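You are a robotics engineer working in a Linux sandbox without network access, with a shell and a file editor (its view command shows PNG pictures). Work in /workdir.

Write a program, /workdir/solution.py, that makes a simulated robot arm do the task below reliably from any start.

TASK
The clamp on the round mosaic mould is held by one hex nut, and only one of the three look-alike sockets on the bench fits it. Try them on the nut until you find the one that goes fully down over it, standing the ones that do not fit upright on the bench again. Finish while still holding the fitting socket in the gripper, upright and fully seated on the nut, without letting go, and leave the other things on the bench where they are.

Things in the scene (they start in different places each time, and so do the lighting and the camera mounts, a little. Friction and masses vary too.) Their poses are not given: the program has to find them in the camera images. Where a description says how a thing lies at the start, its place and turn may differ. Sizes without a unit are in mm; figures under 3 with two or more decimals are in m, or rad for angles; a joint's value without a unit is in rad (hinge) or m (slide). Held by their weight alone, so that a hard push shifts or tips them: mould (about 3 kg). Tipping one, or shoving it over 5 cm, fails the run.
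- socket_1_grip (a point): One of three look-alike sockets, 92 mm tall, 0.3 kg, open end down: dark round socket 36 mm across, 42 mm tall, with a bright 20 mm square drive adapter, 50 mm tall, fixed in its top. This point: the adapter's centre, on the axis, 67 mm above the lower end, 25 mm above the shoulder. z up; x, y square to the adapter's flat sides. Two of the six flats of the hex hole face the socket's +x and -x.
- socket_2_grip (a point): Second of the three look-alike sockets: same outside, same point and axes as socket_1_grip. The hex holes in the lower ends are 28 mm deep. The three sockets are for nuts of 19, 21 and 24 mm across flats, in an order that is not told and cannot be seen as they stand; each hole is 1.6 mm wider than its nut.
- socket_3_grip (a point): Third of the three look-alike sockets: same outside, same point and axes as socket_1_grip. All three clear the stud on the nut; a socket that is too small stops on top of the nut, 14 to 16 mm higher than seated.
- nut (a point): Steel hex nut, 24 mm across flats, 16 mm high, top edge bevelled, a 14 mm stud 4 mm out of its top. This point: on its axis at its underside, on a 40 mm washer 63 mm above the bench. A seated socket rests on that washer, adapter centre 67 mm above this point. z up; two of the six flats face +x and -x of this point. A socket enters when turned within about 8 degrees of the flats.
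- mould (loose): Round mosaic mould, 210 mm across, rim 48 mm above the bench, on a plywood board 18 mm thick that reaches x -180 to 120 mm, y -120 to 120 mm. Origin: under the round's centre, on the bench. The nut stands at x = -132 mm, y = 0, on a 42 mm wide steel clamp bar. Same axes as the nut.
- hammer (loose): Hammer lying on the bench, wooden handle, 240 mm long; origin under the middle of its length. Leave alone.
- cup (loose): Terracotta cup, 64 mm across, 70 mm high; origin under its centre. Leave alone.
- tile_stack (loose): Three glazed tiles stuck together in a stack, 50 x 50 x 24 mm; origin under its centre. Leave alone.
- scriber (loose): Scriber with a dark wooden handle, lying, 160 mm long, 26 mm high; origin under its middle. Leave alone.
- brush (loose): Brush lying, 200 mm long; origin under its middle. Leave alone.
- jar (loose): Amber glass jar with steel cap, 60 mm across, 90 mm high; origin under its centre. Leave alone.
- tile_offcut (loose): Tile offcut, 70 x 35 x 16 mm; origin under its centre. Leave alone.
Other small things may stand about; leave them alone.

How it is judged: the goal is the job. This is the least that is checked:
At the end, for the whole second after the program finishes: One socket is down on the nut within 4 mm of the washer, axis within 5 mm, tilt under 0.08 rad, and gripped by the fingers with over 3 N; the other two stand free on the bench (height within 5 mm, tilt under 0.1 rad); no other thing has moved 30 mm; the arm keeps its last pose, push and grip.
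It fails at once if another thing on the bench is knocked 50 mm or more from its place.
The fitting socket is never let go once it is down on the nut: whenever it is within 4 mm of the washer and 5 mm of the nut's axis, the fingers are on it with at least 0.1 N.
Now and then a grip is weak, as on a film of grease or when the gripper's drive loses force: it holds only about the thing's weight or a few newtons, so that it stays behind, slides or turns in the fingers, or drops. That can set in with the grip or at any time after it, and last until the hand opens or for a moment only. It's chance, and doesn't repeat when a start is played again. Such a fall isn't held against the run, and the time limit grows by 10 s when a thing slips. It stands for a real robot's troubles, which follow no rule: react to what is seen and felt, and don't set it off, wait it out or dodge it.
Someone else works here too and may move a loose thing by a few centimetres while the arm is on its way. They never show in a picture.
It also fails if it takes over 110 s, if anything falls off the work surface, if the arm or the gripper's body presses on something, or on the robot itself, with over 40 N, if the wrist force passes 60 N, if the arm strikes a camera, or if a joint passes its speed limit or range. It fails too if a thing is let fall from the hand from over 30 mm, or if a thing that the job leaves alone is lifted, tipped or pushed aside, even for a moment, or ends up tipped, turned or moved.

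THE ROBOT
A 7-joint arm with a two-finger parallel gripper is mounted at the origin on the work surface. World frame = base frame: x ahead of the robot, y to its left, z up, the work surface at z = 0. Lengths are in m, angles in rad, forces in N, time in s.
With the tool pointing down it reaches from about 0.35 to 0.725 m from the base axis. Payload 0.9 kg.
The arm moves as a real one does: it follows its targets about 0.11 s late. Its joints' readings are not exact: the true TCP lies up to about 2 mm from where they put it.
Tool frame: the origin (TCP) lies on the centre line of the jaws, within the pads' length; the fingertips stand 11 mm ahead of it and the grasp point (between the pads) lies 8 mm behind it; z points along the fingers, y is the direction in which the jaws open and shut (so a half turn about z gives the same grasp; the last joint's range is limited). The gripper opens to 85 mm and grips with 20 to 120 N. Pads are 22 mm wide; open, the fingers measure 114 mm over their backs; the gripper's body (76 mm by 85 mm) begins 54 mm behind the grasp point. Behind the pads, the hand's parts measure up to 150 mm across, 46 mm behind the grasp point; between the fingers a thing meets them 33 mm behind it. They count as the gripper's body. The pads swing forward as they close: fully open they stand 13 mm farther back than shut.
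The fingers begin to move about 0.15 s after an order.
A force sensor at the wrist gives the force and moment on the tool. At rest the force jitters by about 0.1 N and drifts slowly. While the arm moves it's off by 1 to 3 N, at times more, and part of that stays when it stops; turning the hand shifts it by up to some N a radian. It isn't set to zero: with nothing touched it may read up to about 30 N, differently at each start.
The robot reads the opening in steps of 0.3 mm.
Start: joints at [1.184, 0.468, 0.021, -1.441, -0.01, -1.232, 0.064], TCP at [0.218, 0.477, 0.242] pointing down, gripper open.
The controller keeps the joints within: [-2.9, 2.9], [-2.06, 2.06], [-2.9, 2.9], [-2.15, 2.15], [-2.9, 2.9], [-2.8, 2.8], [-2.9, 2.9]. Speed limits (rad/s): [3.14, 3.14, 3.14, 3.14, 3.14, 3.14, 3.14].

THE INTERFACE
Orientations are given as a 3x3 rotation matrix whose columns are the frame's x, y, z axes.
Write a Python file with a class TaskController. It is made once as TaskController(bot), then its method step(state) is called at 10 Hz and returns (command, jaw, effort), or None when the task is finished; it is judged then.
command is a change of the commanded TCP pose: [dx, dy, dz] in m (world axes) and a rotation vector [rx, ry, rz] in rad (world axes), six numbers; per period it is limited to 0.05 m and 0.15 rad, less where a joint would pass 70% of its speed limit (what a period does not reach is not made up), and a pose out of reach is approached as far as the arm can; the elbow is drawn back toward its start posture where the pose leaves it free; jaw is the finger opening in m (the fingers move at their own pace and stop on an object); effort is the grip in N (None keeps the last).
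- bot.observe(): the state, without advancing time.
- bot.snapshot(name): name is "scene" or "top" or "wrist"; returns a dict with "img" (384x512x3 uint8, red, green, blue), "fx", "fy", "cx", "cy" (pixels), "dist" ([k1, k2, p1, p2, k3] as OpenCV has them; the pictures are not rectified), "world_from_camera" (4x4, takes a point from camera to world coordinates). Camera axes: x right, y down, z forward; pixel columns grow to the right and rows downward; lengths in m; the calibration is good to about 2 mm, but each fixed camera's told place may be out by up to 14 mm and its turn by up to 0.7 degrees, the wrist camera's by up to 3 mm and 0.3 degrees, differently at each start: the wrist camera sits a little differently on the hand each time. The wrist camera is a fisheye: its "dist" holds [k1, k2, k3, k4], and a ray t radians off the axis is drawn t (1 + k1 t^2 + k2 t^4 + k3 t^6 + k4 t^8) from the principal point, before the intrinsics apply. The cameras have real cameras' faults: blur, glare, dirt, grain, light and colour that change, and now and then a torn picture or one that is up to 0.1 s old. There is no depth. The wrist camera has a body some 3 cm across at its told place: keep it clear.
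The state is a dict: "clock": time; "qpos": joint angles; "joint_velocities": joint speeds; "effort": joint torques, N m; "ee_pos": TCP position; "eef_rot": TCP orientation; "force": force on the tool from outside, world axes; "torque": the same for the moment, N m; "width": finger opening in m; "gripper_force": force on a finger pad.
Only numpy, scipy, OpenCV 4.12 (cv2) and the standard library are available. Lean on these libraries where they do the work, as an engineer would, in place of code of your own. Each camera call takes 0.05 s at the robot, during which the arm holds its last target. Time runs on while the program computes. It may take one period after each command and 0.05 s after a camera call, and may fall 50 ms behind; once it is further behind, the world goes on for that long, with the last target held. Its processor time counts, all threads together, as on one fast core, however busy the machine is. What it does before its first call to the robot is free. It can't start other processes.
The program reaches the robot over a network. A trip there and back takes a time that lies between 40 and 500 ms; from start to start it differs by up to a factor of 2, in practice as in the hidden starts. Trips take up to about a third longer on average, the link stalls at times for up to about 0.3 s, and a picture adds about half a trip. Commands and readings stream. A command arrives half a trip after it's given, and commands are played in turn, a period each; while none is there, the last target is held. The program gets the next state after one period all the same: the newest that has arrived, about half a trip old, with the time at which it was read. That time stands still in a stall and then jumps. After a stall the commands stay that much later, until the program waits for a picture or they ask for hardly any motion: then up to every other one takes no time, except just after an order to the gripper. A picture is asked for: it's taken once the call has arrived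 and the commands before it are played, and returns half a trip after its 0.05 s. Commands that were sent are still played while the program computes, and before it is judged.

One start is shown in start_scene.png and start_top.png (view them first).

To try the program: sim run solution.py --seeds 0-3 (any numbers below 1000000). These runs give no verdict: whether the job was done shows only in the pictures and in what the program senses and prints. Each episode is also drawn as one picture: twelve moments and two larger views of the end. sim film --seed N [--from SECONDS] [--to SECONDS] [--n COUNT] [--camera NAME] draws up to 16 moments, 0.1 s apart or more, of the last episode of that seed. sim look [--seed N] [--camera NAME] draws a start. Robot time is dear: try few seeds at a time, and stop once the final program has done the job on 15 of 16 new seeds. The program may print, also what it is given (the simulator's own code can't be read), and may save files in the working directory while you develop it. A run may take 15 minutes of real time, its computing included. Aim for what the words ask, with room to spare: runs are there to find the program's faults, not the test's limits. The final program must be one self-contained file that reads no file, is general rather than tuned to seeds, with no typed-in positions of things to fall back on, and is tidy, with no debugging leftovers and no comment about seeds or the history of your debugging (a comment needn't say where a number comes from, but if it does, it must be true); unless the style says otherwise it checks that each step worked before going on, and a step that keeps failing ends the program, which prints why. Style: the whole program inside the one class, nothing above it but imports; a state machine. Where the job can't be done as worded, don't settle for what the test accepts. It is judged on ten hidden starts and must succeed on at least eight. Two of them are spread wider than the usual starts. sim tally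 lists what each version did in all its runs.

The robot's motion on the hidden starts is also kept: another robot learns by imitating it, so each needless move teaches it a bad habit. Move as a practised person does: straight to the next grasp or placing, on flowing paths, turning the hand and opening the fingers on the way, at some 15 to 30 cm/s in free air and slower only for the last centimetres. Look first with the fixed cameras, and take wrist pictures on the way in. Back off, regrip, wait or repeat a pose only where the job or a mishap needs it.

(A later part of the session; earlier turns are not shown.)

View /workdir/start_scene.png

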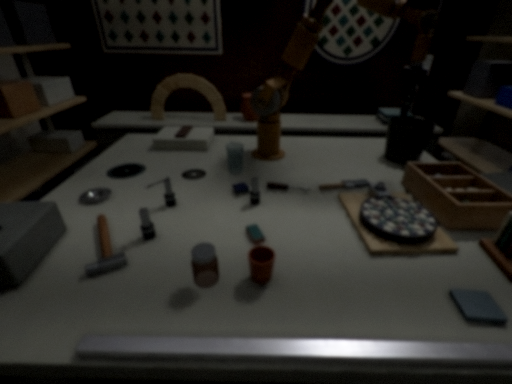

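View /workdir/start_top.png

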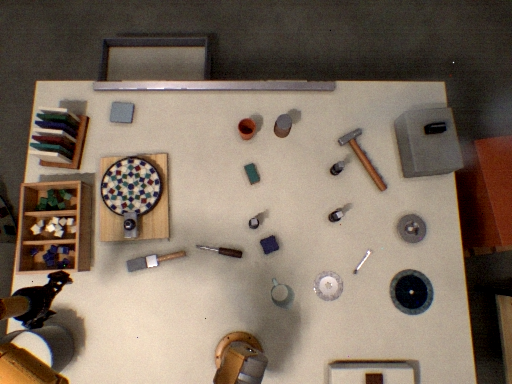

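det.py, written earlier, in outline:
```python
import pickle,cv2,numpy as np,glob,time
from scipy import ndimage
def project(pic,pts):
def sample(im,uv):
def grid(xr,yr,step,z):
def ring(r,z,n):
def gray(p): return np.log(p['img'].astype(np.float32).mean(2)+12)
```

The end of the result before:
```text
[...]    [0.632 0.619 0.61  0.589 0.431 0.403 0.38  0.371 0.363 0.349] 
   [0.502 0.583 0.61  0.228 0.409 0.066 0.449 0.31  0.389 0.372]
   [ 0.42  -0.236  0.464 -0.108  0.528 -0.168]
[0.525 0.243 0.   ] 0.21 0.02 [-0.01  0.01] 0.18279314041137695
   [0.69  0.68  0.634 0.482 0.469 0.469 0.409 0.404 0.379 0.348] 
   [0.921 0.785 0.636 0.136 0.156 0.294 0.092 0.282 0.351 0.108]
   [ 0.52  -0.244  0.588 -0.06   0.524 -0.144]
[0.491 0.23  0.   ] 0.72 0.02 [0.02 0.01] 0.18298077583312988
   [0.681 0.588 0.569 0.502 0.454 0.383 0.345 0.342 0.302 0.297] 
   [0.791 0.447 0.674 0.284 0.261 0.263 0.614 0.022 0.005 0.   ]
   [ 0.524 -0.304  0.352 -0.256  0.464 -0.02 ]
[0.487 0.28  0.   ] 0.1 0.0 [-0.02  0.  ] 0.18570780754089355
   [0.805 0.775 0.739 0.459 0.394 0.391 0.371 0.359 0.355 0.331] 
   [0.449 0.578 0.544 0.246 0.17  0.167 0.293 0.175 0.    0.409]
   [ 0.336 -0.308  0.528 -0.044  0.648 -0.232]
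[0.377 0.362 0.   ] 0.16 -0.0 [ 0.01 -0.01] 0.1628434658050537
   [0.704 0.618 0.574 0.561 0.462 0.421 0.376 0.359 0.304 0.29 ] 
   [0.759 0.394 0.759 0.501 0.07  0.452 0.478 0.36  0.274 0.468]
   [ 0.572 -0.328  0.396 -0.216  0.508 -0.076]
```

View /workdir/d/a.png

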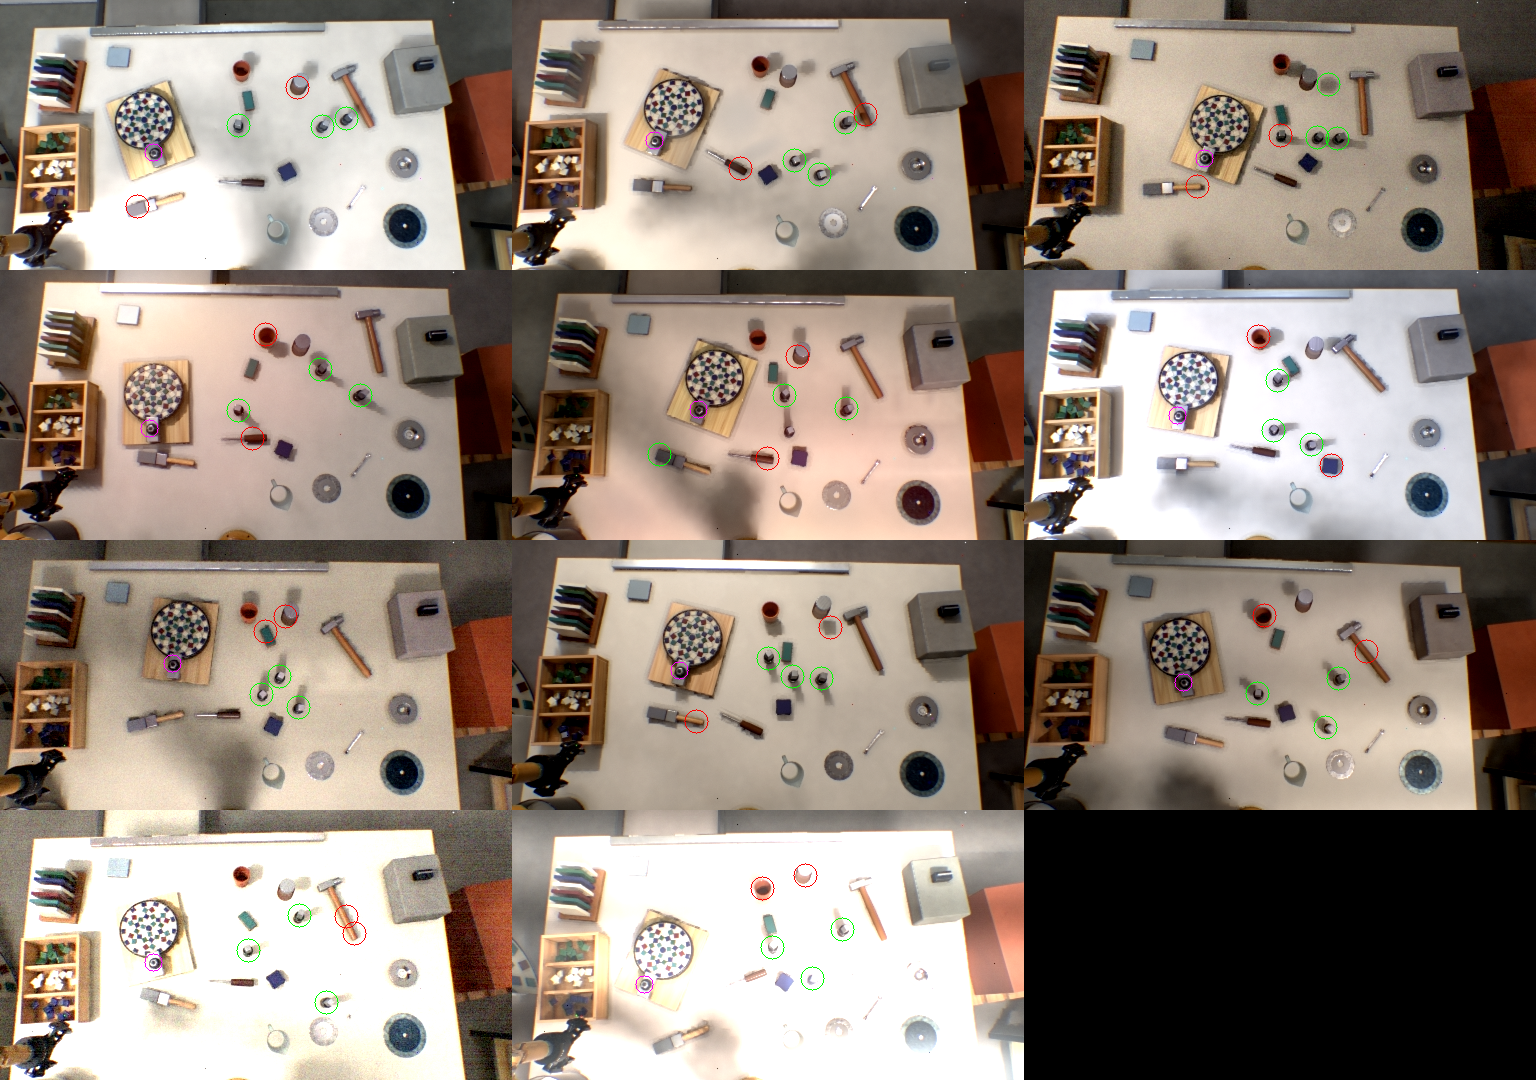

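```bash
cd /workdir; cat > base.txt <<'E'
from scipy.spatial.transform import Rotation as Rot
class TaskController:
    def __init__(s,bot):
        s.bot=bot; s.gen=None; s.log=[]; s.pics=[]; s.jaw=.085; s.eff=40
    def R(s,yaw): return np.array([[np.cos(yaw),np.sin(yaw),0],[np.sin(yaw),-np.cos(yaw),0],[0,0,-1]])
    def step(s,st):
        s.st=st
        if s.gen is None:
            s.p=st['ee_pos'].copy(); s.Rc=st['eef_rot'].copy(); s.gen=s.run(); s.id='%05d'%int(abs(st['force'][0])*1e3)
        s.log.append(dict(st,p=s.p.copy(),Rc=s.Rc.copy()))
        try: p,R=next(s.gen)
        except StopIteration:
            pickle.dump(dict(log=s.log,pics=s.pics),open('/workdir/d/%s_%s.pkl'%(TAG,s.id),'wb')); print(s.id); return None
        c=np.r_[p-s.p,Rot.from_matrix(R@s.Rc.T).as_rotvec()]; s.p=np.array(p); s.Rc=R
        return c,s.jaw,s.eff
    def go(s,p,yaw,v=.2):
        p0=s.p.copy(); R0=s.Rc.copy(); rv=Rot.from_matrix(s.R(yaw)@R0.T).as_rotvec(); p=np.array(p)
        n=int(max(np.linalg.norm(p-p0)/v,np.linalg.norm(rv)/.7)*10)+3
        for i in range(1,n+1):
            t=i/n; t=t*t*(3-2*t)
            yield p0+t*(p-p0),Rot.from_rotvec(rv*t).as_matrix()@R0
    def wait(s,n):
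        for i in range(n): yield s.p,s.Rc
    def snap(s,name,tag,**k):
        p=s.bot.snapshot(name); s.pics.append(dict(p,tag=tag,st=s.bot.observe(),p=s.p.copy(),Rc=s.Rc.copy(),**k)); return p
E
(sed '/^if __name__/,$d' det.py; sed '1d;/^if __name__/,$d' det2.py; echo "TAG='e1'"; cat base.txt; cat <<'E'
    def run(s):
        top=s.snap('top','top'); sc=s.snap('scene','scene')
        c,_,_=mould(top); n,_,_=nut(top,c); C,S,S2,o=sockets(top,sc,c); k=np.argsort(-S*S2)[:3]
        yaw=np.arctan2(n[1],n[0]); e=np.array([np.cos(yaw),np.sin(yaw),0])
        for back,z in((.06,.18),(.04,.14)):
            yield from s.go(n-e*back+[0,0,z],yaw)
            s.snap('wrist','nut0',n=n,c=c); yield from s.wait(3); s.snap('wrist','nut',n=n,c=c)
        yield from s.go(s.p+[0,0,.03],yaw)
        s.jaw=.05
        for i in k:
            q=np.r_[C[i],0]; yaw=np.arctan2(q[1],q[0]); e=np.array([np.cos(yaw),np.sin(yaw),0])
            for back,z in((.01,.17),(.0,.125)):
                yield from s.go(q-e*back+[0,0,z],yaw)
                yield from s.wait(2); s.snap('wrist','sock',q=q)
E
) > e1.py; sim run e1.py --seeds 0-3; cat > v3.py <<'E'
import pickle,cv2,numpy as np,glob,sys
ims=[]
for f in sorted(glob.glob('d/e1_*.pkl')):
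    D=pickle.load(open(f,'rb')); w=[p for p in D['pics'] if p['tag'] in('nut','sock')]
    ims.append(np.hstack([p['img'][...,::-1] for p in w[:4]]))
cv2.imwrite('d/a.png',np.vstack(ims))
E
python3 v3.py
```

View /workdir/d/a.png

```text
seed 0: ran (17.12 s, 0.22 s of it while the program computed)
  peaks (forces smoothed over 0.04 s; joint_speed as a share of its limit): {'wrist_N': 0.95, 'joint_speed': 0.26}
  printed:
    09113
seed 1: ran (16.1 s, 0.28 s of it while the program computed)
  peaks (forces smoothed over 0.04 s; joint_speed as a share of its limit): {'wrist_N': 1.04, 'joint_speed': 0.21}
  printed:
    02675
seed 2: ran (15.17 s, 0.25 s of it while the program computed)
  peaks (forces smoothed over 0.04 s; joint_speed as a share of its limit): {'wrist_N': 1.4, 'joint_speed': 0.69}; upsets: ['socket_1 was moved 19 mm at 7.2 s']
  printed:
    00680
seed 3: ran (18.28 s, 0.24 s of it while the program computed)
  peaks (forces smoothed over 0.04 s; joint_speed as a share of its limit): {'wrist_N': 0.88, 'joint_speed': 0.25}; upsets: ['socket_1 was moved 25 mm at 6.8 s']
  printed:
    08308
seed 0 drawn, picture: /workdir/pics/film_16_0.png
seed 1 drawn, picture: /workdir/pics/film_16_1.png
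seed 2 drawn, picture: /workdir/pics/film_16_2.png
seed 3 drawn, picture: /workdir/pics/film_16_3.png
4 run
```

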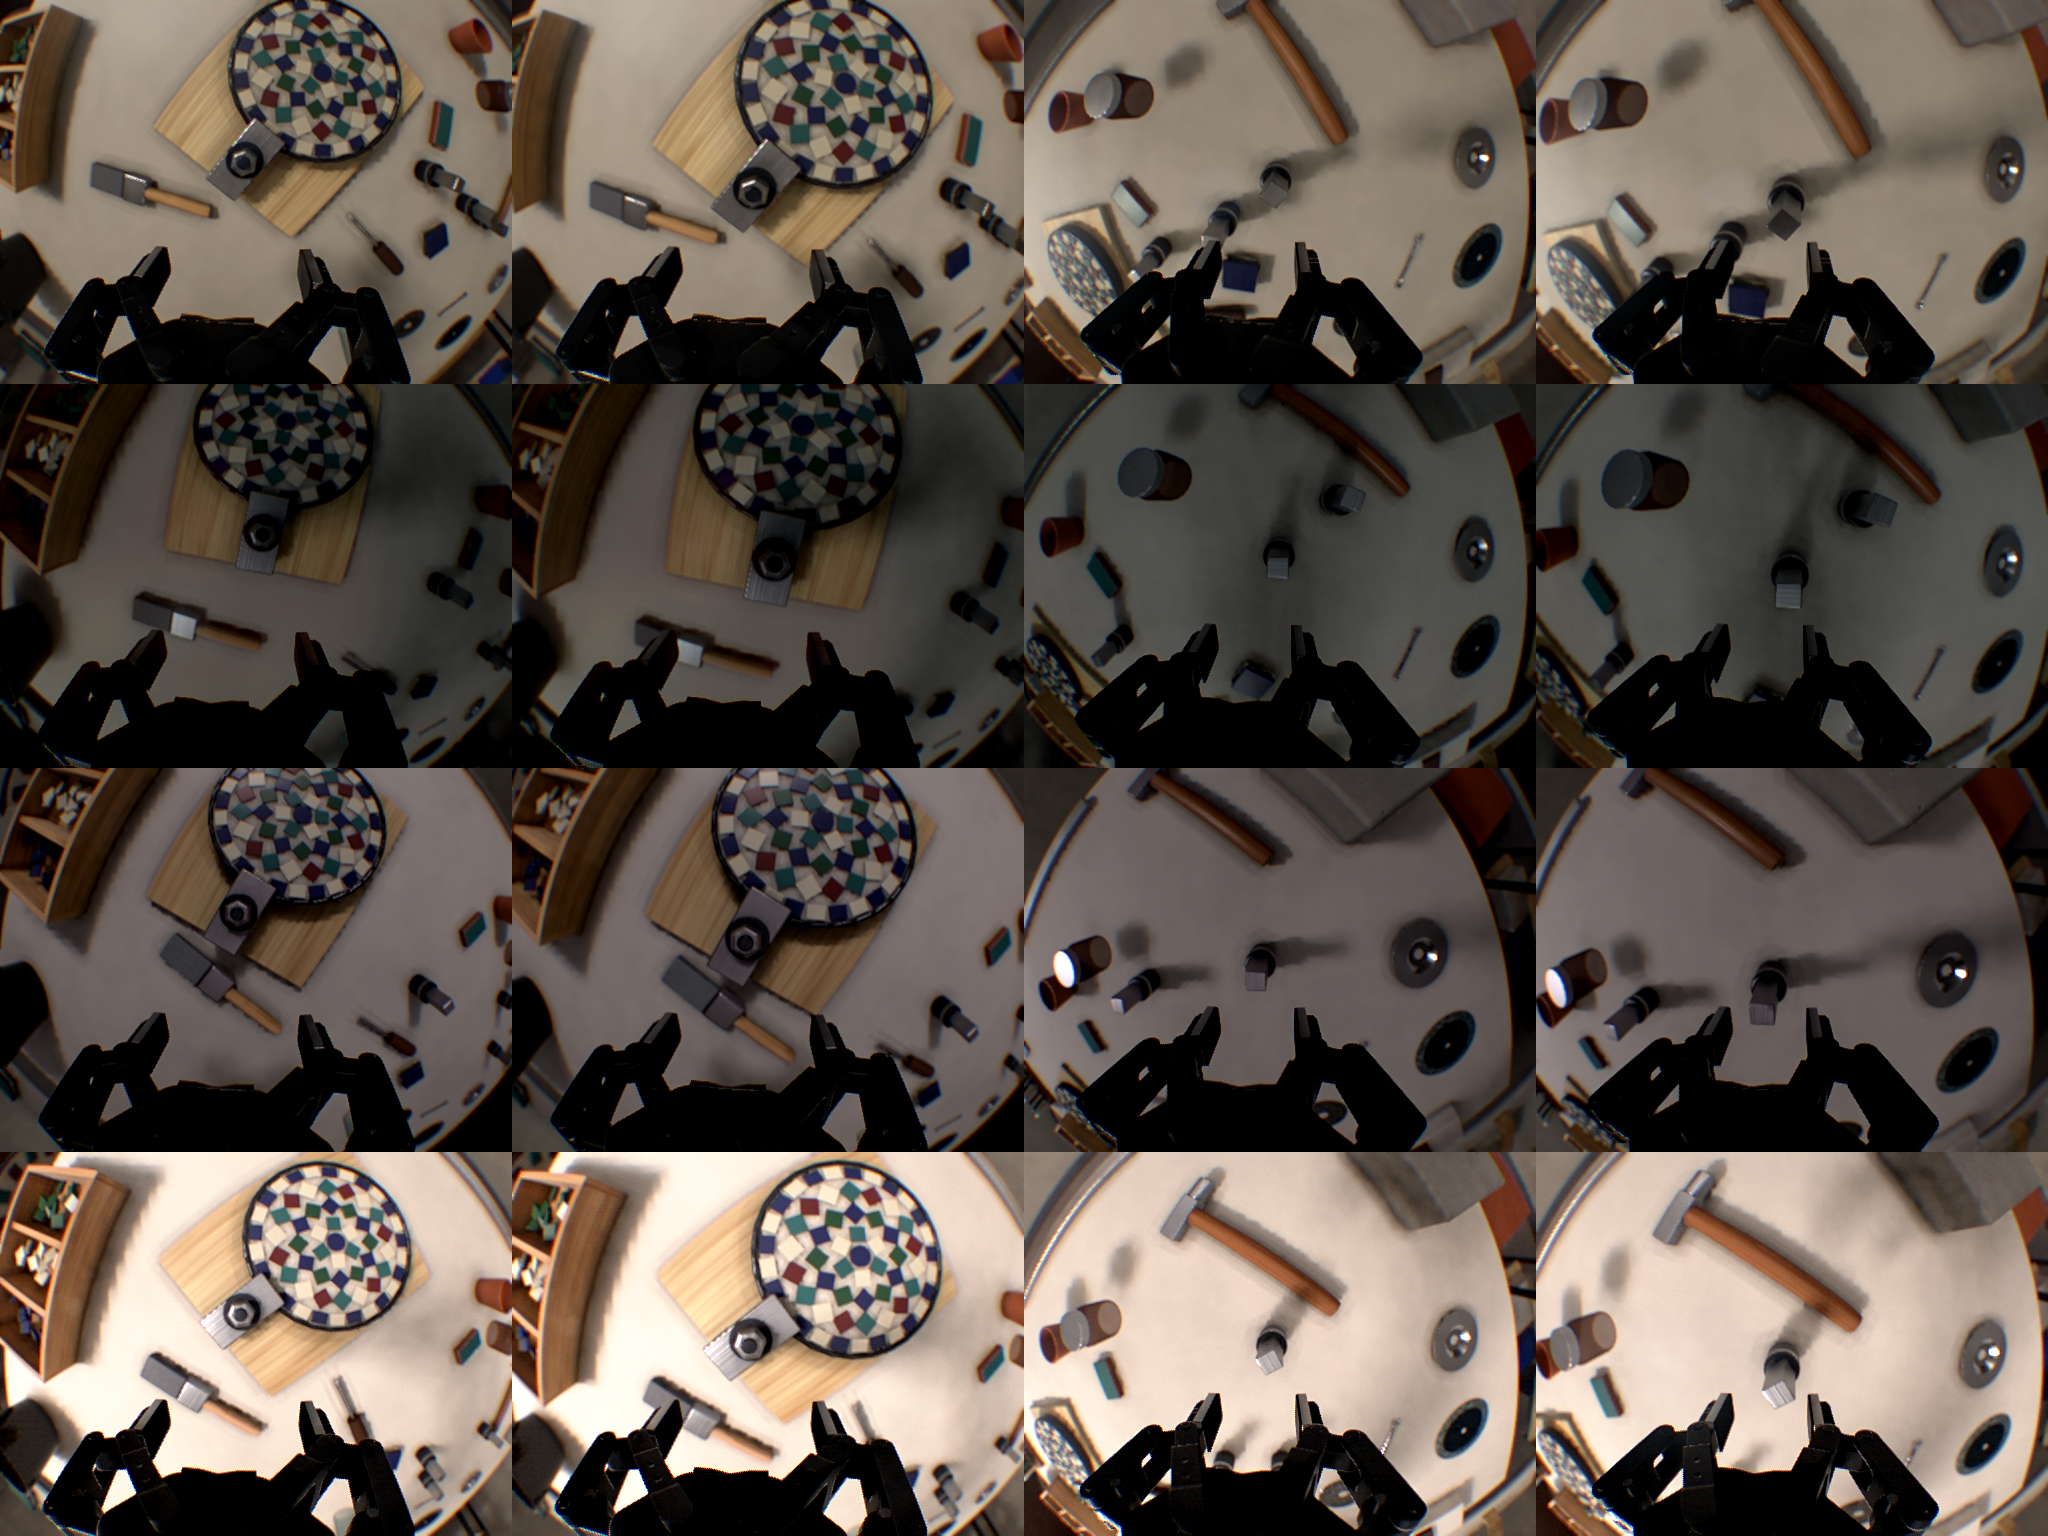

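```bash
cd /workdir; cat > v3.py <<'E'
from det import *
ims=[]
def crop(p,P,h=40):
    u,v=project(p,P).astype(int); a=p['img'][v-h:v+h,u-h:u+h,::-1].astype(np.float32); a=255*(a/np.percentile(a,99)).clip(0,1)**.7
    return cv2.resize(a.astype(np.uint8),None,fx=5,fy=5,interpolation=cv2.INTER_CUBIC)
for f in sorted(glob.glob('d/e1_*.pkl')):
    D=pickle.load(open(f,'rb')); w=[p for p in D['pics'] if p['tag'] in('nut','sock')]
    ims.append(np.hstack([crop(w[1],w[1]['n']+[0,0,.07])]+[crop(p,p['q']+[0,0,.06]) for p in [w[2],w[3],w[5],w[7]]]))
    for p in D['pics'][2:7]:
        T=np.eye(4);T[:3,:3]=p['Rc'];T[:3,3]=p['p']
        print(p['tag'],np.round((np.linalg.inv(T)@p['world_from_camera'])[:3,3]*1e3,2),np.round((p['st']['ee_pos']-p['p'])*1e3,2),p['st']['clock'])
cv2.imwrite('d/a.png',np.vstack(ims))
L=D['log']
for l in L[:60]: print(round(l['clock'],3),np.round((l['ee_pos']-l['p'])*1e3,1),np.round(l['force'],1),np.round(l['torque'],2))
E
python3 v3.py
```

View /workdir/d/a.png

```text
nut0 [  80.13   15.06 -134.92] [ 0.09 -1.11  1.36] 3.0167
nut [  81.57   17.62 -132.25] [ 0.01  0.38 -0.82] 3.575
nut0 [  78.06   18.28 -138.24] [-0.81 -0.6   0.59] 4.3083
nut [  81.38   17.58 -131.92] [ 0.4   0.76 -0.32] 4.8583
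sock [  80.77   17.91 -132.83] [ 0.56  0.54 -0.2 ] 8.2083
nut0 [  79.08   11.73 -135.15] [-0.74 -1.73  0.55] 2.575
nut [  81.44   17.66 -132.54] [ 0.5   0.86 -0.07] 3.1
nut0 [  77.07   18.18 -137.03] [-1.43 -0.93  0.19] 3.8083
nut [  81.54   17.89 -132.27] [ 0.54  0.57 -0.29] 4.3333
sock [  80.92   17.76 -132.62] [ 0.68  0.48 -0.31] 8.2667
nut0 [  81.19   13.4  -135.07] [0.2  0.1  1.18] 2.45
nut [  81.08   18.03 -132.26] [-0.15  0.29 -0.47] 2.975
nut0 [  74.32   18.32 -145.1 ] [-1.37 -1.39 -0.36] 3.7167
nut [  81.3    17.69 -132.08] [ 0.14  0.58 -0.35] 4.225
sock [  80.55   18.21 -133.35] [0.38 0.29 0.37] 8.875
nut0 [  78.98   16.31 -134.53] [-0.21 -0.5   0.83] 2.9917
nut [  81.76   17.57 -132.79] [ 1.03  1.03 -0.06] 3.6167
nut0 [  77.44   18.12 -137.46] [-0.63 -0.33  0.01] 4.4417
nut [  81.51   17.84 -132.54] [ 0.8   0.73 -0.23] 5.0667
sock [  80.73   17.89 -133.02] [0.6  0.46 0.1 ] 9.4
0.0 [0. 0. 0.] [  9.1  17.7 -29.6] [ 0.42 -0.53 -0.19]
0.867 [-1.8  1.9  0.7] [  9.1  17.5 -29.7] [ 0.41 -0.53 -0.18]
0.958 [-7.4  6.7  2.1] [  9.   17.5 -29.4] [ 0.41 -0.53 -0.18]
1.067 [-16.2  14.3   4.4] [  9.1  17.6 -29.5] [ 0.42 -0.53 -0.19]
1.158 [-26.1  23.9   7.2] [  8.9  18.2 -29.3] [ 0.45 -0.5  -0.18]
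1.258 [-34.1  31.2   8.9] [  8.1  18.2 -29.6] [ 0.44 -0.5  -0.19]
1.35 [-41.8  37.2  10.9] [  8.1  19.1 -31.4] [ 0.41 -0.5  -0.18]
1.467 [-45.9  40.5  12.2] [  9.1  17.8 -30.1] [ 0.42 -0.49 -0.19]
1.567 [-50.2  44.1  13.4] [  7.9  18.1 -29.5] [ 0.41 -0.49 -0.18]
1.667 [-53.2  46.6  14.3] [ 10.1  16.8 -29.5] [ 0.4  -0.48 -0.18]
1.75 [-58.1  50.8  16.1] [  8.8  19.2 -30.2] [ 0.39 -0.48 -0.18]
1.858 [-57.4  50.3  17.7] [ 11.   16.1 -29.9] [ 0.36 -0.48 -0.18]
1.967 [-55.2  48.5  17.8] [ 11.   16.2 -30. ] [ 0.36 -0.48 -0.18]
2.067 [-53.4  46.8  17.4] [  9.9  16.6 -30.3] [ 0.34 -0.45 -0.17]
2.167 [-50.6  43.6  16.2] [  8.7  17.6 -30.4] [ 0.34 -0.47 -0.17]
2.267 [-47.5  38.6  13.9] [  9.4  18.4 -28.6] [ 0.32 -0.43 -0.16]
2.358 [-43.4  34.7  12.7] [  8.9  17.8 -30.2] [ 0.31 -0.44 -0.15]
2.467 [-35.1  27.5  10.6] [  9.8  17.8 -29.5] [ 0.31 -0.44 -0.15]
2.567 [-27.   20.4   8.5] [ 10.   16.8 -29. ] [ 0.31 -0.45 -0.14]
2.667 [-17.4  12.3   6. ] [ 10.   17.3 -30.1] [ 0.31 -0.43 -0.14]
3.092 [-0.3  0.3  0.7] [ 10.3  17.9 -29.8] [ 0.3  -0.42 -0.14]
3.2 [-0.1  0.3  0.7] [ 10.1  17.1 -29.8] [ 0.3  -0.41 -0.14]
3.3 [-0.   0.5  0.7] [ 10.1  17.2 -29.8] [ 0.31 -0.41 -0.14]
3.708 [-0.8 -0.2  4. ] [  9.7  17.1 -29.8] [ 0.3  -0.41 -0.13]
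3.817 [-5.5 -3.  13.9] [ 10.1  17.3 -29.8] [ 0.31 -0.4  -0.14]
3.908 [-10.3  -5.9  25.7] [ 10.1  17.3 -29.9] [ 0.3  -0.4  -0.14]
4.008 [-12.4  -7.   33.5] [  9.6  18.  -28.8] [ 0.3  -0.39 -0.13]
4.108 [-11.2  -6.3  27.5] [ 10.6  16.8 -28.6] [ 0.3  -0.4  -0.13]
4.542 [-0.  -0.   0.2] [ 10.   17.4 -29.6] [ 0.31 -0.41 -0.14]
4.642 [0.1 0.  0.3] [ 10.   17.2 -29.5] [ 0.31 -0.41 -0.14]
4.742 [0.2 0.1 0.3] [  9.8  17.  -29.5] [ 0.31 -0.41 -0.13]
5.167 [ 0.9  0.7 -4.6] [  9.4  16.5 -30. ] [ 0.3  -0.4  -0.12]
5.267 [  1.    0.8 -14.4] [  9.9  16.8 -29.5] [ 0.3  -0.4  -0.13]
5.367 [  1.1   0.7 -23.6] [ 10.   17.5 -29.7] [ 0.33 -0.43 -0.13]
5.467 [ -1.2  -0.5 -23.8] [  8.9  16.9 -30.3] [ 0.3  -0.38 -0.13]
5.558 [ -1.1   1.2 -14.4] [ 10.1  17.5 -28.5] [ 0.31 -0.4  -0.13]
5.667 [-0.6  6.5 -3.6] [ 11.   17.4 -28.4] [ 0.3  -0.43 -0.14]
5.767 [-1.4 13.8  0.5] [ 10.3  17.2 -29.2] [ 0.32 -0.41 -0.14]
5.867 [-1.9 22.4  1.4] [ 10.3  17.  -29.5] [ 0.34 -0.42 -0.13]
5.967 [-3.4 30.   1.5] [ 11.   17.4 -28.2] [ 0.32 -0.4  -0.13]
6.067 [-5.  37.6  0.8] [  9.8  18.7 -29.2] [ 0.34 -0.41 -0.13]
6.167 [-5.8 43.4  0.7] [  9.1  16.8 -28.7] [ 0.32 -0.41 -0.13]
6.267 [-6.5 48.6  0.7] [  8.1  16.5 -29.6] [ 0.32 -0.4  -0.12]
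6.367 [-7.2 53.7  0.7] [  9.2  16.6 -30. ] [ 0.32 -0.39 -0.13]
6.458 [-8.1 59.9  0.7] [  9.7  16.9 -30.5] [ 0.31 -0.37 -0.11]
6.567 [-8.4 62.5  0.6] [  8.2  15.4 -30.1] [ 0.31 -0.36 -0.12]
6.65 [-9.5 69.9  0.7] [ 11.7  16.6 -30. ] [ 0.3  -0.36 -0.11]
6.758 [-9.7 71.5  0.7] [  9.8  16.4 -29.1] [ 0.3  -0.33 -0.1 ]
6.867 [-9.9 72.2  0.7] [ 10.7  17.1 -27.1] [ 0.31 -0.33 -0.08]
6.967 [-10.2  74.4   0.8] [ 10.4  16.9 -29.2] [ 0.3  -0.32 -0.09]
7.067 [-10.8  77.3   1.1] [  9.6  16.7 -28.6] [ 0.29 -0.32 -0.08]
7.167 [-12.1  79.2   1.6] [ 10.2  19.3 -26.5] [ 0.3  -0.28 -0.07]
7.258 [-12.3  82.1   2.1] [  9.9  18.4 -30.3] [ 0.29 -0.29 -0.06]
7.358 [-12.4  82.1   2.2] [ 11.   16.6 -28.3] [ 0.29 -0.27 -0.06]
7.458 [-12.3  81.6   2.3] [  9.9  18.9 -29.3] [ 0.29 -0.26 -0.04]
7.567 [-11.9  78.2   2.3] [ 10.9  17.3 -31.3] [ 0.28 -0.25 -0.04]
7.658 [-12.   78.9   2.3] [  9.1  15.6 -29.9] [ 0.29 -0.24 -0.03]
7.767 [-11.5  74.2   2.4] [  9.1  17.3 -29.4] [ 0.29 -0.23 -0.03]
7.867 [-11.5  70.4   2.7] [ 10.9  16.6 -28.3] [ 0.31 -0.21 -0.01]
7.958 [-11.9  68.1   2.9] [ 10.1  16.7 -29.9] [ 0.28 -0.18 -0.  ]
```

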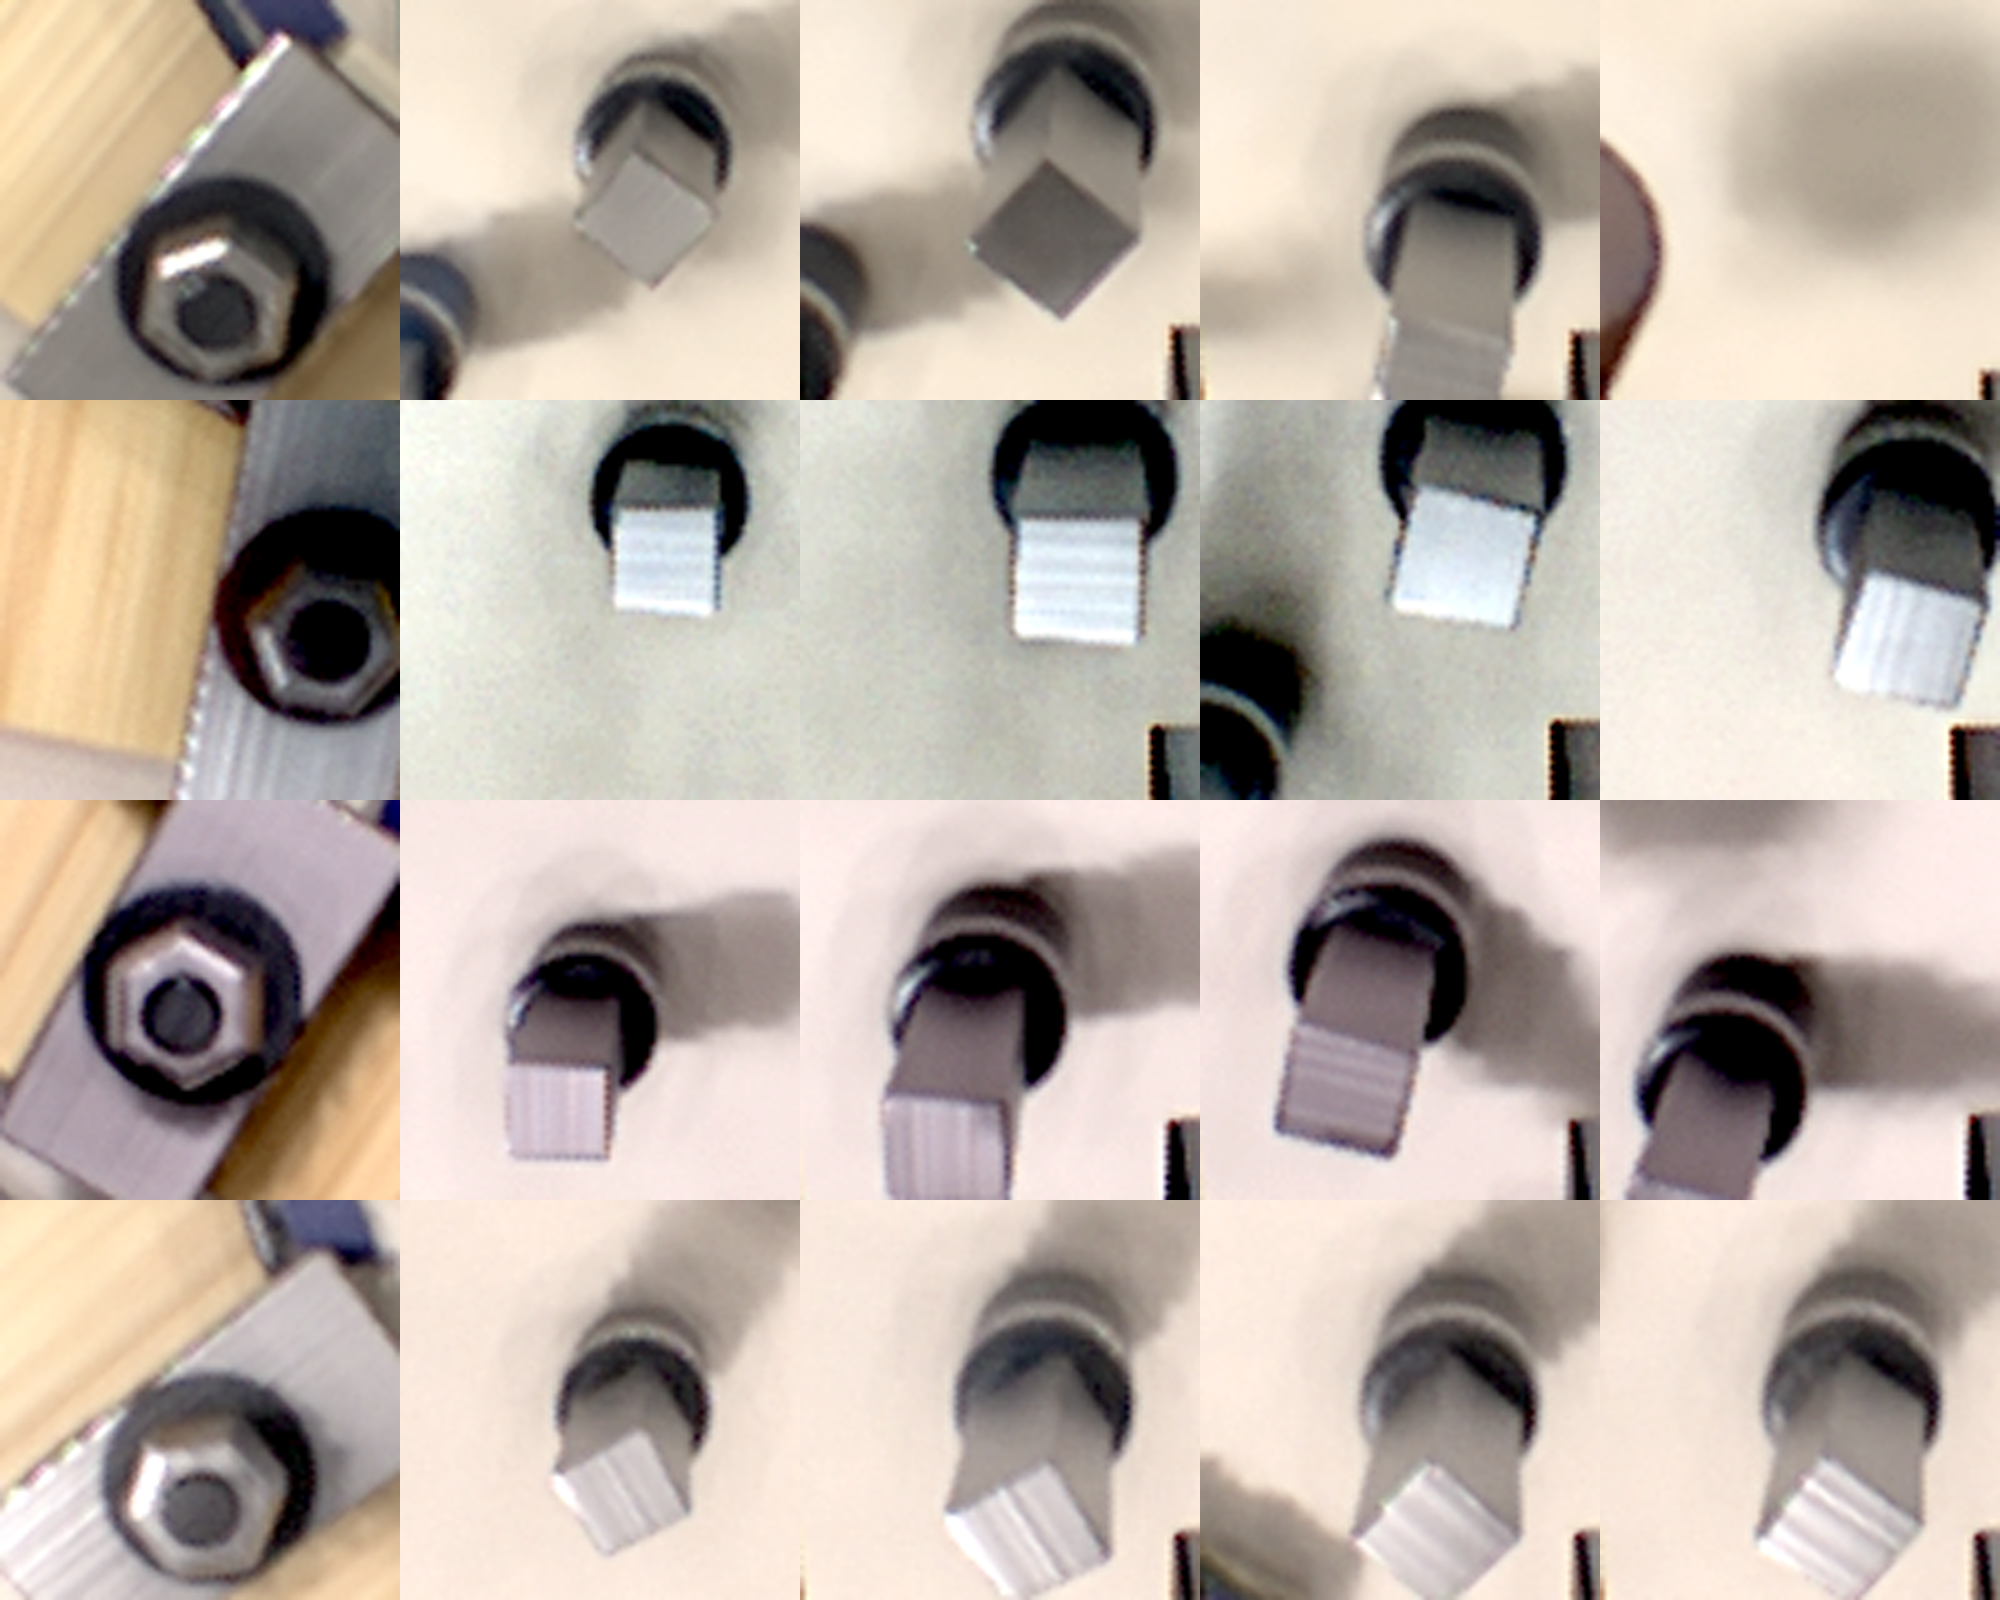

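```bash
cd /workdir; cat > ed.py <<'E'
from det import *
def edge_map(pic,centre,half,res,sigma):
    n=int(half/res); ax=np.arange(-n,n+1)*res
    m=ax[::4]; X,Y=np.meshgrid(centre[0]+m,centre[1]+m)
    uv=project(pic,np.stack([X,Y,np.full_like(X,centre[2])],-1)).astype(np.float32)
    k=(len(m)-1)*4+1
    uv=cv2.warpAffine(uv,np.float32([[4,0,0],[0,4,0]]),(k,k))
    I=cv2.remap(np.sqrt(pic['img'].astype(np.float32).mean(2)+4),uv,None,cv2.INTER_CUBIC,borderMode=cv2.BORDER_REPLICATE)
    B=cv2.GaussianBlur(I,(0,0),sigma/res)
    g=np.dstack([cv2.Sobel(B,-1,1,0),cv2.Sobel(B,-1,0,1)]); mag=np.hypot(g[...,0],g[...,1])
    return dict(g=g/(mag+np.percentile(mag[::3,::3],80)+1e-6)[...,None],o=centre[:2]+ax[0],z=centre[2],res=res,cam=pic['world_from_camera'][:3,3],I=I)
def flat(E,P):
    c=E['cam']; return (c[:2]+(P[...,:2]-c[:2])*((c[2]-E['z'])/(c[2]-P[...,2:]))-E['o'])/E['res']
def score(E,edges,shifts):
    P,T,pol=edges[:,:3],edges[:,3:6],edges[:,6]
    t=flat(E,P+1e-4*T)-flat(E,P); n=np.c_[t[:,1],-t[:,0]]/(np.linalg.norm(t,axis=1)[:,None]+1e-9)
    g=sample(E['g'],flat(E,(P[None]+shifts[:,None]).astype(np.float32)))
    s=g[...,0]*n[:,0]+g[...,1]*n[:,1]; c=g[...,0]*n[:,1]-g[...,1]*n[:,0]
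    return (np.where(pol==0,np.abs(s),s*pol)-.5*np.abs(c)).mean(1)
def arc(r,z,a0,a1,n,pol):
    a=a0+(np.arange(n)+.5)/n*(a1-a0); o=np.ones(n)
    return np.c_[r*np.cos(a),r*np.sin(a),z*o,-np.sin(a),np.cos(a),0*o,pol*o]
def line(a,b,n,pol):
    a,b=np.array(a,float),np.array(b,float); t=(np.arange(n)[:,None]+.5)/n
    return np.c_[a+t*(b-a),np.tile((b-a)/np.linalg.norm(b-a),(n,1)),np.full(n,pol)]
def polygon(k,af,z,n,pol):
    a=(np.arange(k+1)+.5)*2*np.pi/k; r=af/2/np.cos(np.pi/k); V=np.c_[r*np.cos(a),r*np.sin(a),np.full(k+1,z)]
    return np.vstack([line(V[i],V[i+1],n,pol) for i in range(k)])
def socket_edges(eye):
    a=np.arctan2(eye[1],eye[0]); h=np.pi/2; D=np.hypot(*eye[:2])
    out=[polygon(4,.02,.092,7,0)]
    sh=arc(.018,.0405,0,2*np.pi,32,1)
    ray=eye-sh[:,:3]; hid=np.zeros(len(sh),bool)
    for z in(.055,.067,.08,.092):
        q=sh[:,:2]+ray[:,:2]*(z-.0405)/ray[:,2:]; hid|=np.abs(q).max(1)<.011
    if D>.04:
        hid|=sh[:,:2]@eye[:2]/D>.006
        out.append(arc(.018,0,a-1.2,a+1.2,8,1))
        b=np.arccos(.018/D)
        for s in(1,-1):
            x,y=.018*np.cos(a+s*b),.018*np.sin(a+s*b); out.append(line((x,y,.002),(x,y,.038),3,s))
        for x in(-.01,.01):
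            for y in(-.01,.01):
                if (eye[0]*np.sign(x)>.01)!=(eye[1]*np.sign(y)>.01): out.append(line((x,y,.046),(x,y,.09),5,0))
    return np.vstack(out+[sh[~hid]])
def nut_edges(eye):
    a=np.arctan2(eye[1],eye[0]); h=np.pi/2
    return np.vstack([arc(.02,.063,a+h,a+3*h,18,1),arc(.02,.060,a-h,a+h,18,1),arc(.007,.083,a+h,a+3*h,8,1),arc(.007,.079,a-h,a+h,8,1),
      polygon(6,.024,.077,3,-1),line((.015,.021,.06),(.04,.021,.06),4,0),line((.015,-.021,.06),(.04,-.021,.06),4,0),
      line((-.015,.021,.06),(-.035,.021,.06),4,0),line((-.015,-.021,.06),(-.035,-.021,.06),4,0)])
def Rz(a): return np.array([[np.cos(a),-np.sin(a),0],[np.sin(a),np.cos(a),0],[0,0,1]])
def place(model,cam,pos,yaw):
    R=Rz(yaw); e=model((cam-pos)@R); return np.c_[e[:,:3]@R.T+pos,e[:,3:6]@R.T,e[:,6]]
def match(pic,model,pos,yaw,z,reach,turn,zr=0):
    pos=np.array(pos,float); cam=pic['world_from_camera'][:3,3]
    E=edge_map(pic,pos+[0,0,z],reach*1.2+.06,.001,.0013)
    levels=[(reach,.002,turn,.13,0),(.003,.0007,.1,.04,zr),(.001,.0002,.03,.01,zr/4)]
    for i,(r,st,tr,ts,dz) in enumerate(levels):
        if i==1: E=edge_map(pic,pos+[0,0,z],.06,.0004,.0006)
        ax=np.arange(-round(r/st),round(r/st)+1)*st
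        sh=np.stack([*np.meshgrid(ax,ax),np.zeros((len(ax),)*2)],-1).reshape(-1,3)
        if dz:
            ray=pos+[0,0,z]-cam; sh=(sh[None]+np.linspace(-dz,dz,9)[:,None,None]*ray/ray[2]).reshape(-1,3)
        ys=yaw+np.arange(-round(tr/ts),round(tr/ts)+1)*ts
        S=np.array([score(E,place(model,cam,pos,y)[::2 if i==0 else 1],sh) for y in ys])
        a,b=np.unravel_index(S.argmax(),S.shape); pos=pos+sh[b]; yaw=ys[a]
        if i==0: c0=S.max(); far=np.linalg.norm(sh-sh[b],axis=1)>.015; c1=S[:,far].max() if far.any() else 0
    return pos,yaw,S.max(),c0,c1
def draw(p,model,pos,yaw,z,h=40):
    u,v=project(p,pos+[0,0,z]).astype(int); im=cv2.copyMakeBorder(p['img'],h,h,h,h,0); a=im[v:v+2*h,u:u+2*h,::-1].astype(np.float32); a=255*(a/np.percentile(a,99)).clip(0,1)**.7
    k=320/(2*h); a=cv2.resize(a.astype(np.uint8),(320,320),interpolation=cv2.INTER_CUBIC)
    for q in project(p,place(model,p['world_from_camera'][:3,3],pos,yaw)[:,:3]):
        cv2.circle(a,tuple(np.round((q-[u-h,v-h]+.5)*k-.5).astype(int).tolist()),1,(0,255,0),-1)
    return a
if __name__=='__main__':
  np.set_printoptions(precision=2,suppress=True,linewidth=150)
  ims=[]
  for f in sorted(glob.glob('d/e1_*.pkl')):
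    D=pickle.load(open(f,'rb')); row=[]
    for p in D['pics'][2:]:
        t=time.time()
        if p['tag']=='sock': m=socket_edges; r=match(p,m,p['q'],0,.07,.05,.78,.004)
        else: m=nut_edges; d=p['c']-p['n']; r=match(p,m,p['n'],np.arctan2(d[1],d[0]),.07,.05,.13,.004)
        print(p['tag'],r[0]*1e3,np.round(np.degrees(r[1]),1),np.array(r[2:]),round(time.time()-t,3))
        row.append(draw(p,m,r[0],r[1],.07))
    ims.append(np.hstack([row[i] for i in(1,3,4,5,6,8)]))
  cv2.imwrite('d/a.png',np.vstack(ims))
E
python3 ed.py
```

View /workdir/d/a.png

```text
nut0 [435.3  168.11  -3.75] -19.4 [0.66 0.59 0.11] 0.081
nut [435.04 168.34  -5.  ] -19.4 [0.68 0.61 0.09] 0.078
nut0 [435.07 168.46  -3.  ] -19.4 [0.65 0.58 0.09] 0.076
nut [434.81 168.53  -3.  ] -19.4 [0.68 0.58 0.07] 0.076
sock [ 533.32 -299.46    1.  ] 26.4 [0.56 0.45 0.36] 0.092
sock [ 532.17 -298.81   -3.5 ] 19.5 [0.66 0.57 0.33] 0.093
sock [ 517.38 -216.07   -1.25] -34.4 [0.67 0.56 0.38] 0.096
sock [ 517.54 -215.95   -1.  ] -35.0 [0.58 0.54 0.41] 0.098
sock [ 737.13 -278.03    2.25] -21.2 [0.3  0.24 0.23] 0.096
sock [ 688.86 -280.92   -4.5 ] -15.5 [0.25 0.25 0.24] 0.096
nut0 [468.06 269.59  -3.  ] 20.6 [0.62 0.55 0.11] 0.078
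nut [467.72 269.76  -4.  ] 20.6 [0.65 0.56 0.11] 0.075
nut0 [467.48 270.22  -1.  ] 21.7 [0.64 0.54 0.1 ] 0.076
nut [467.62 270.27   1.  ] 22.3 [0.67 0.56 0.1 ] 0.075
sock [ 556.18 -312.33   -3.75] -30.9 [0.78 0.7  0.58] 0.093
sock [ 555.75 -311.96   -3.  ] -29.2 [0.77 0.71 0.58] 0.103
sock [ 581.58 -400.78   -3.75] -41.8 [0.71 0.59 0.47] 0.096
sock [ 581.29 -400.7    -2.  ] -43.0 [0.71 0.58 0.49] 0.094
sock [562.19 -14.64  -2.25] -16.0 [0.74 0.6  0.52] 0.093
sock [564.95 -13.39   2.  ] -12.0 [0.64 0.6  0.49] 0.092
nut0 [416.25 299.27  -2.5 ] 2.7 [0.61 0.59 0.11] 0.072
nut [415.91 299.51  -2.5 ] 2.7 [0.64 0.61 0.1 ] 0.071
nut0 [416.13 299.46  -0.5 ] 3.3 [0.61 0.59 0.09] 0.071
nut [415.82 299.6   -1.75] 3.3 [0.6  0.57 0.09] 0.07
sock [ 551.5 -418.2    0. ] -40.1 [0.74 0.66 0.51] 0.095
sock [ 552.01 -419.81    3.  ] -40.7 [0.7  0.62 0.47] 0.095
sock [489.51   7.56  -2.5 ] -14.3 [0.78 0.72 0.45] 0.097
sock [488.79   7.88  -2.75] -14.3 [0.73 0.77 0.48] 0.096
sock [ 628.58 -260.56   -2.25] -41.3 [0.71 0.67 0.38] 0.097
sock [ 627.3 -259.1   -4. ] -43.0 [0.7  0.66 0.4 ] 0.092
nut0 [499.08 289.52  -5.  ] -22.1 [0.66 0.57 0.12] 0.071
nut [498.91 289.51  -5.  ] -21.6 [0.68 0.59 0.11] 0.072
nut0 [498.23 289.52  -5.  ] -22.1 [0.68 0.56 0.09] 0.072
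nut [497.91 289.45  -5.  ] -22.1 [0.69 0.56 0.1 ] 0.072
sock [ 564.84 -355.32   -1.75] -1.7 [0.75 0.61 0.47] 0.092
sock [ 563.68 -354.57   -4.  ] 2.3 [0.69 0.56 0.43] 0.09
sock [ 431.62 -174.06   -3.25] 26.9 [0.67 0.59 0.41] 0.089
sock [ 431.23 -174.17   -2.25] 27.5 [0.65 0.55 0.39] 0.091
sock [ 383.58 -256.69   -2.75] 19.5 [0.7  0.58 0.49] 0.092
sock [ 383.08 -255.99   -3.  ] 21.2 [0.67 0.56 0.44] 0.096
```

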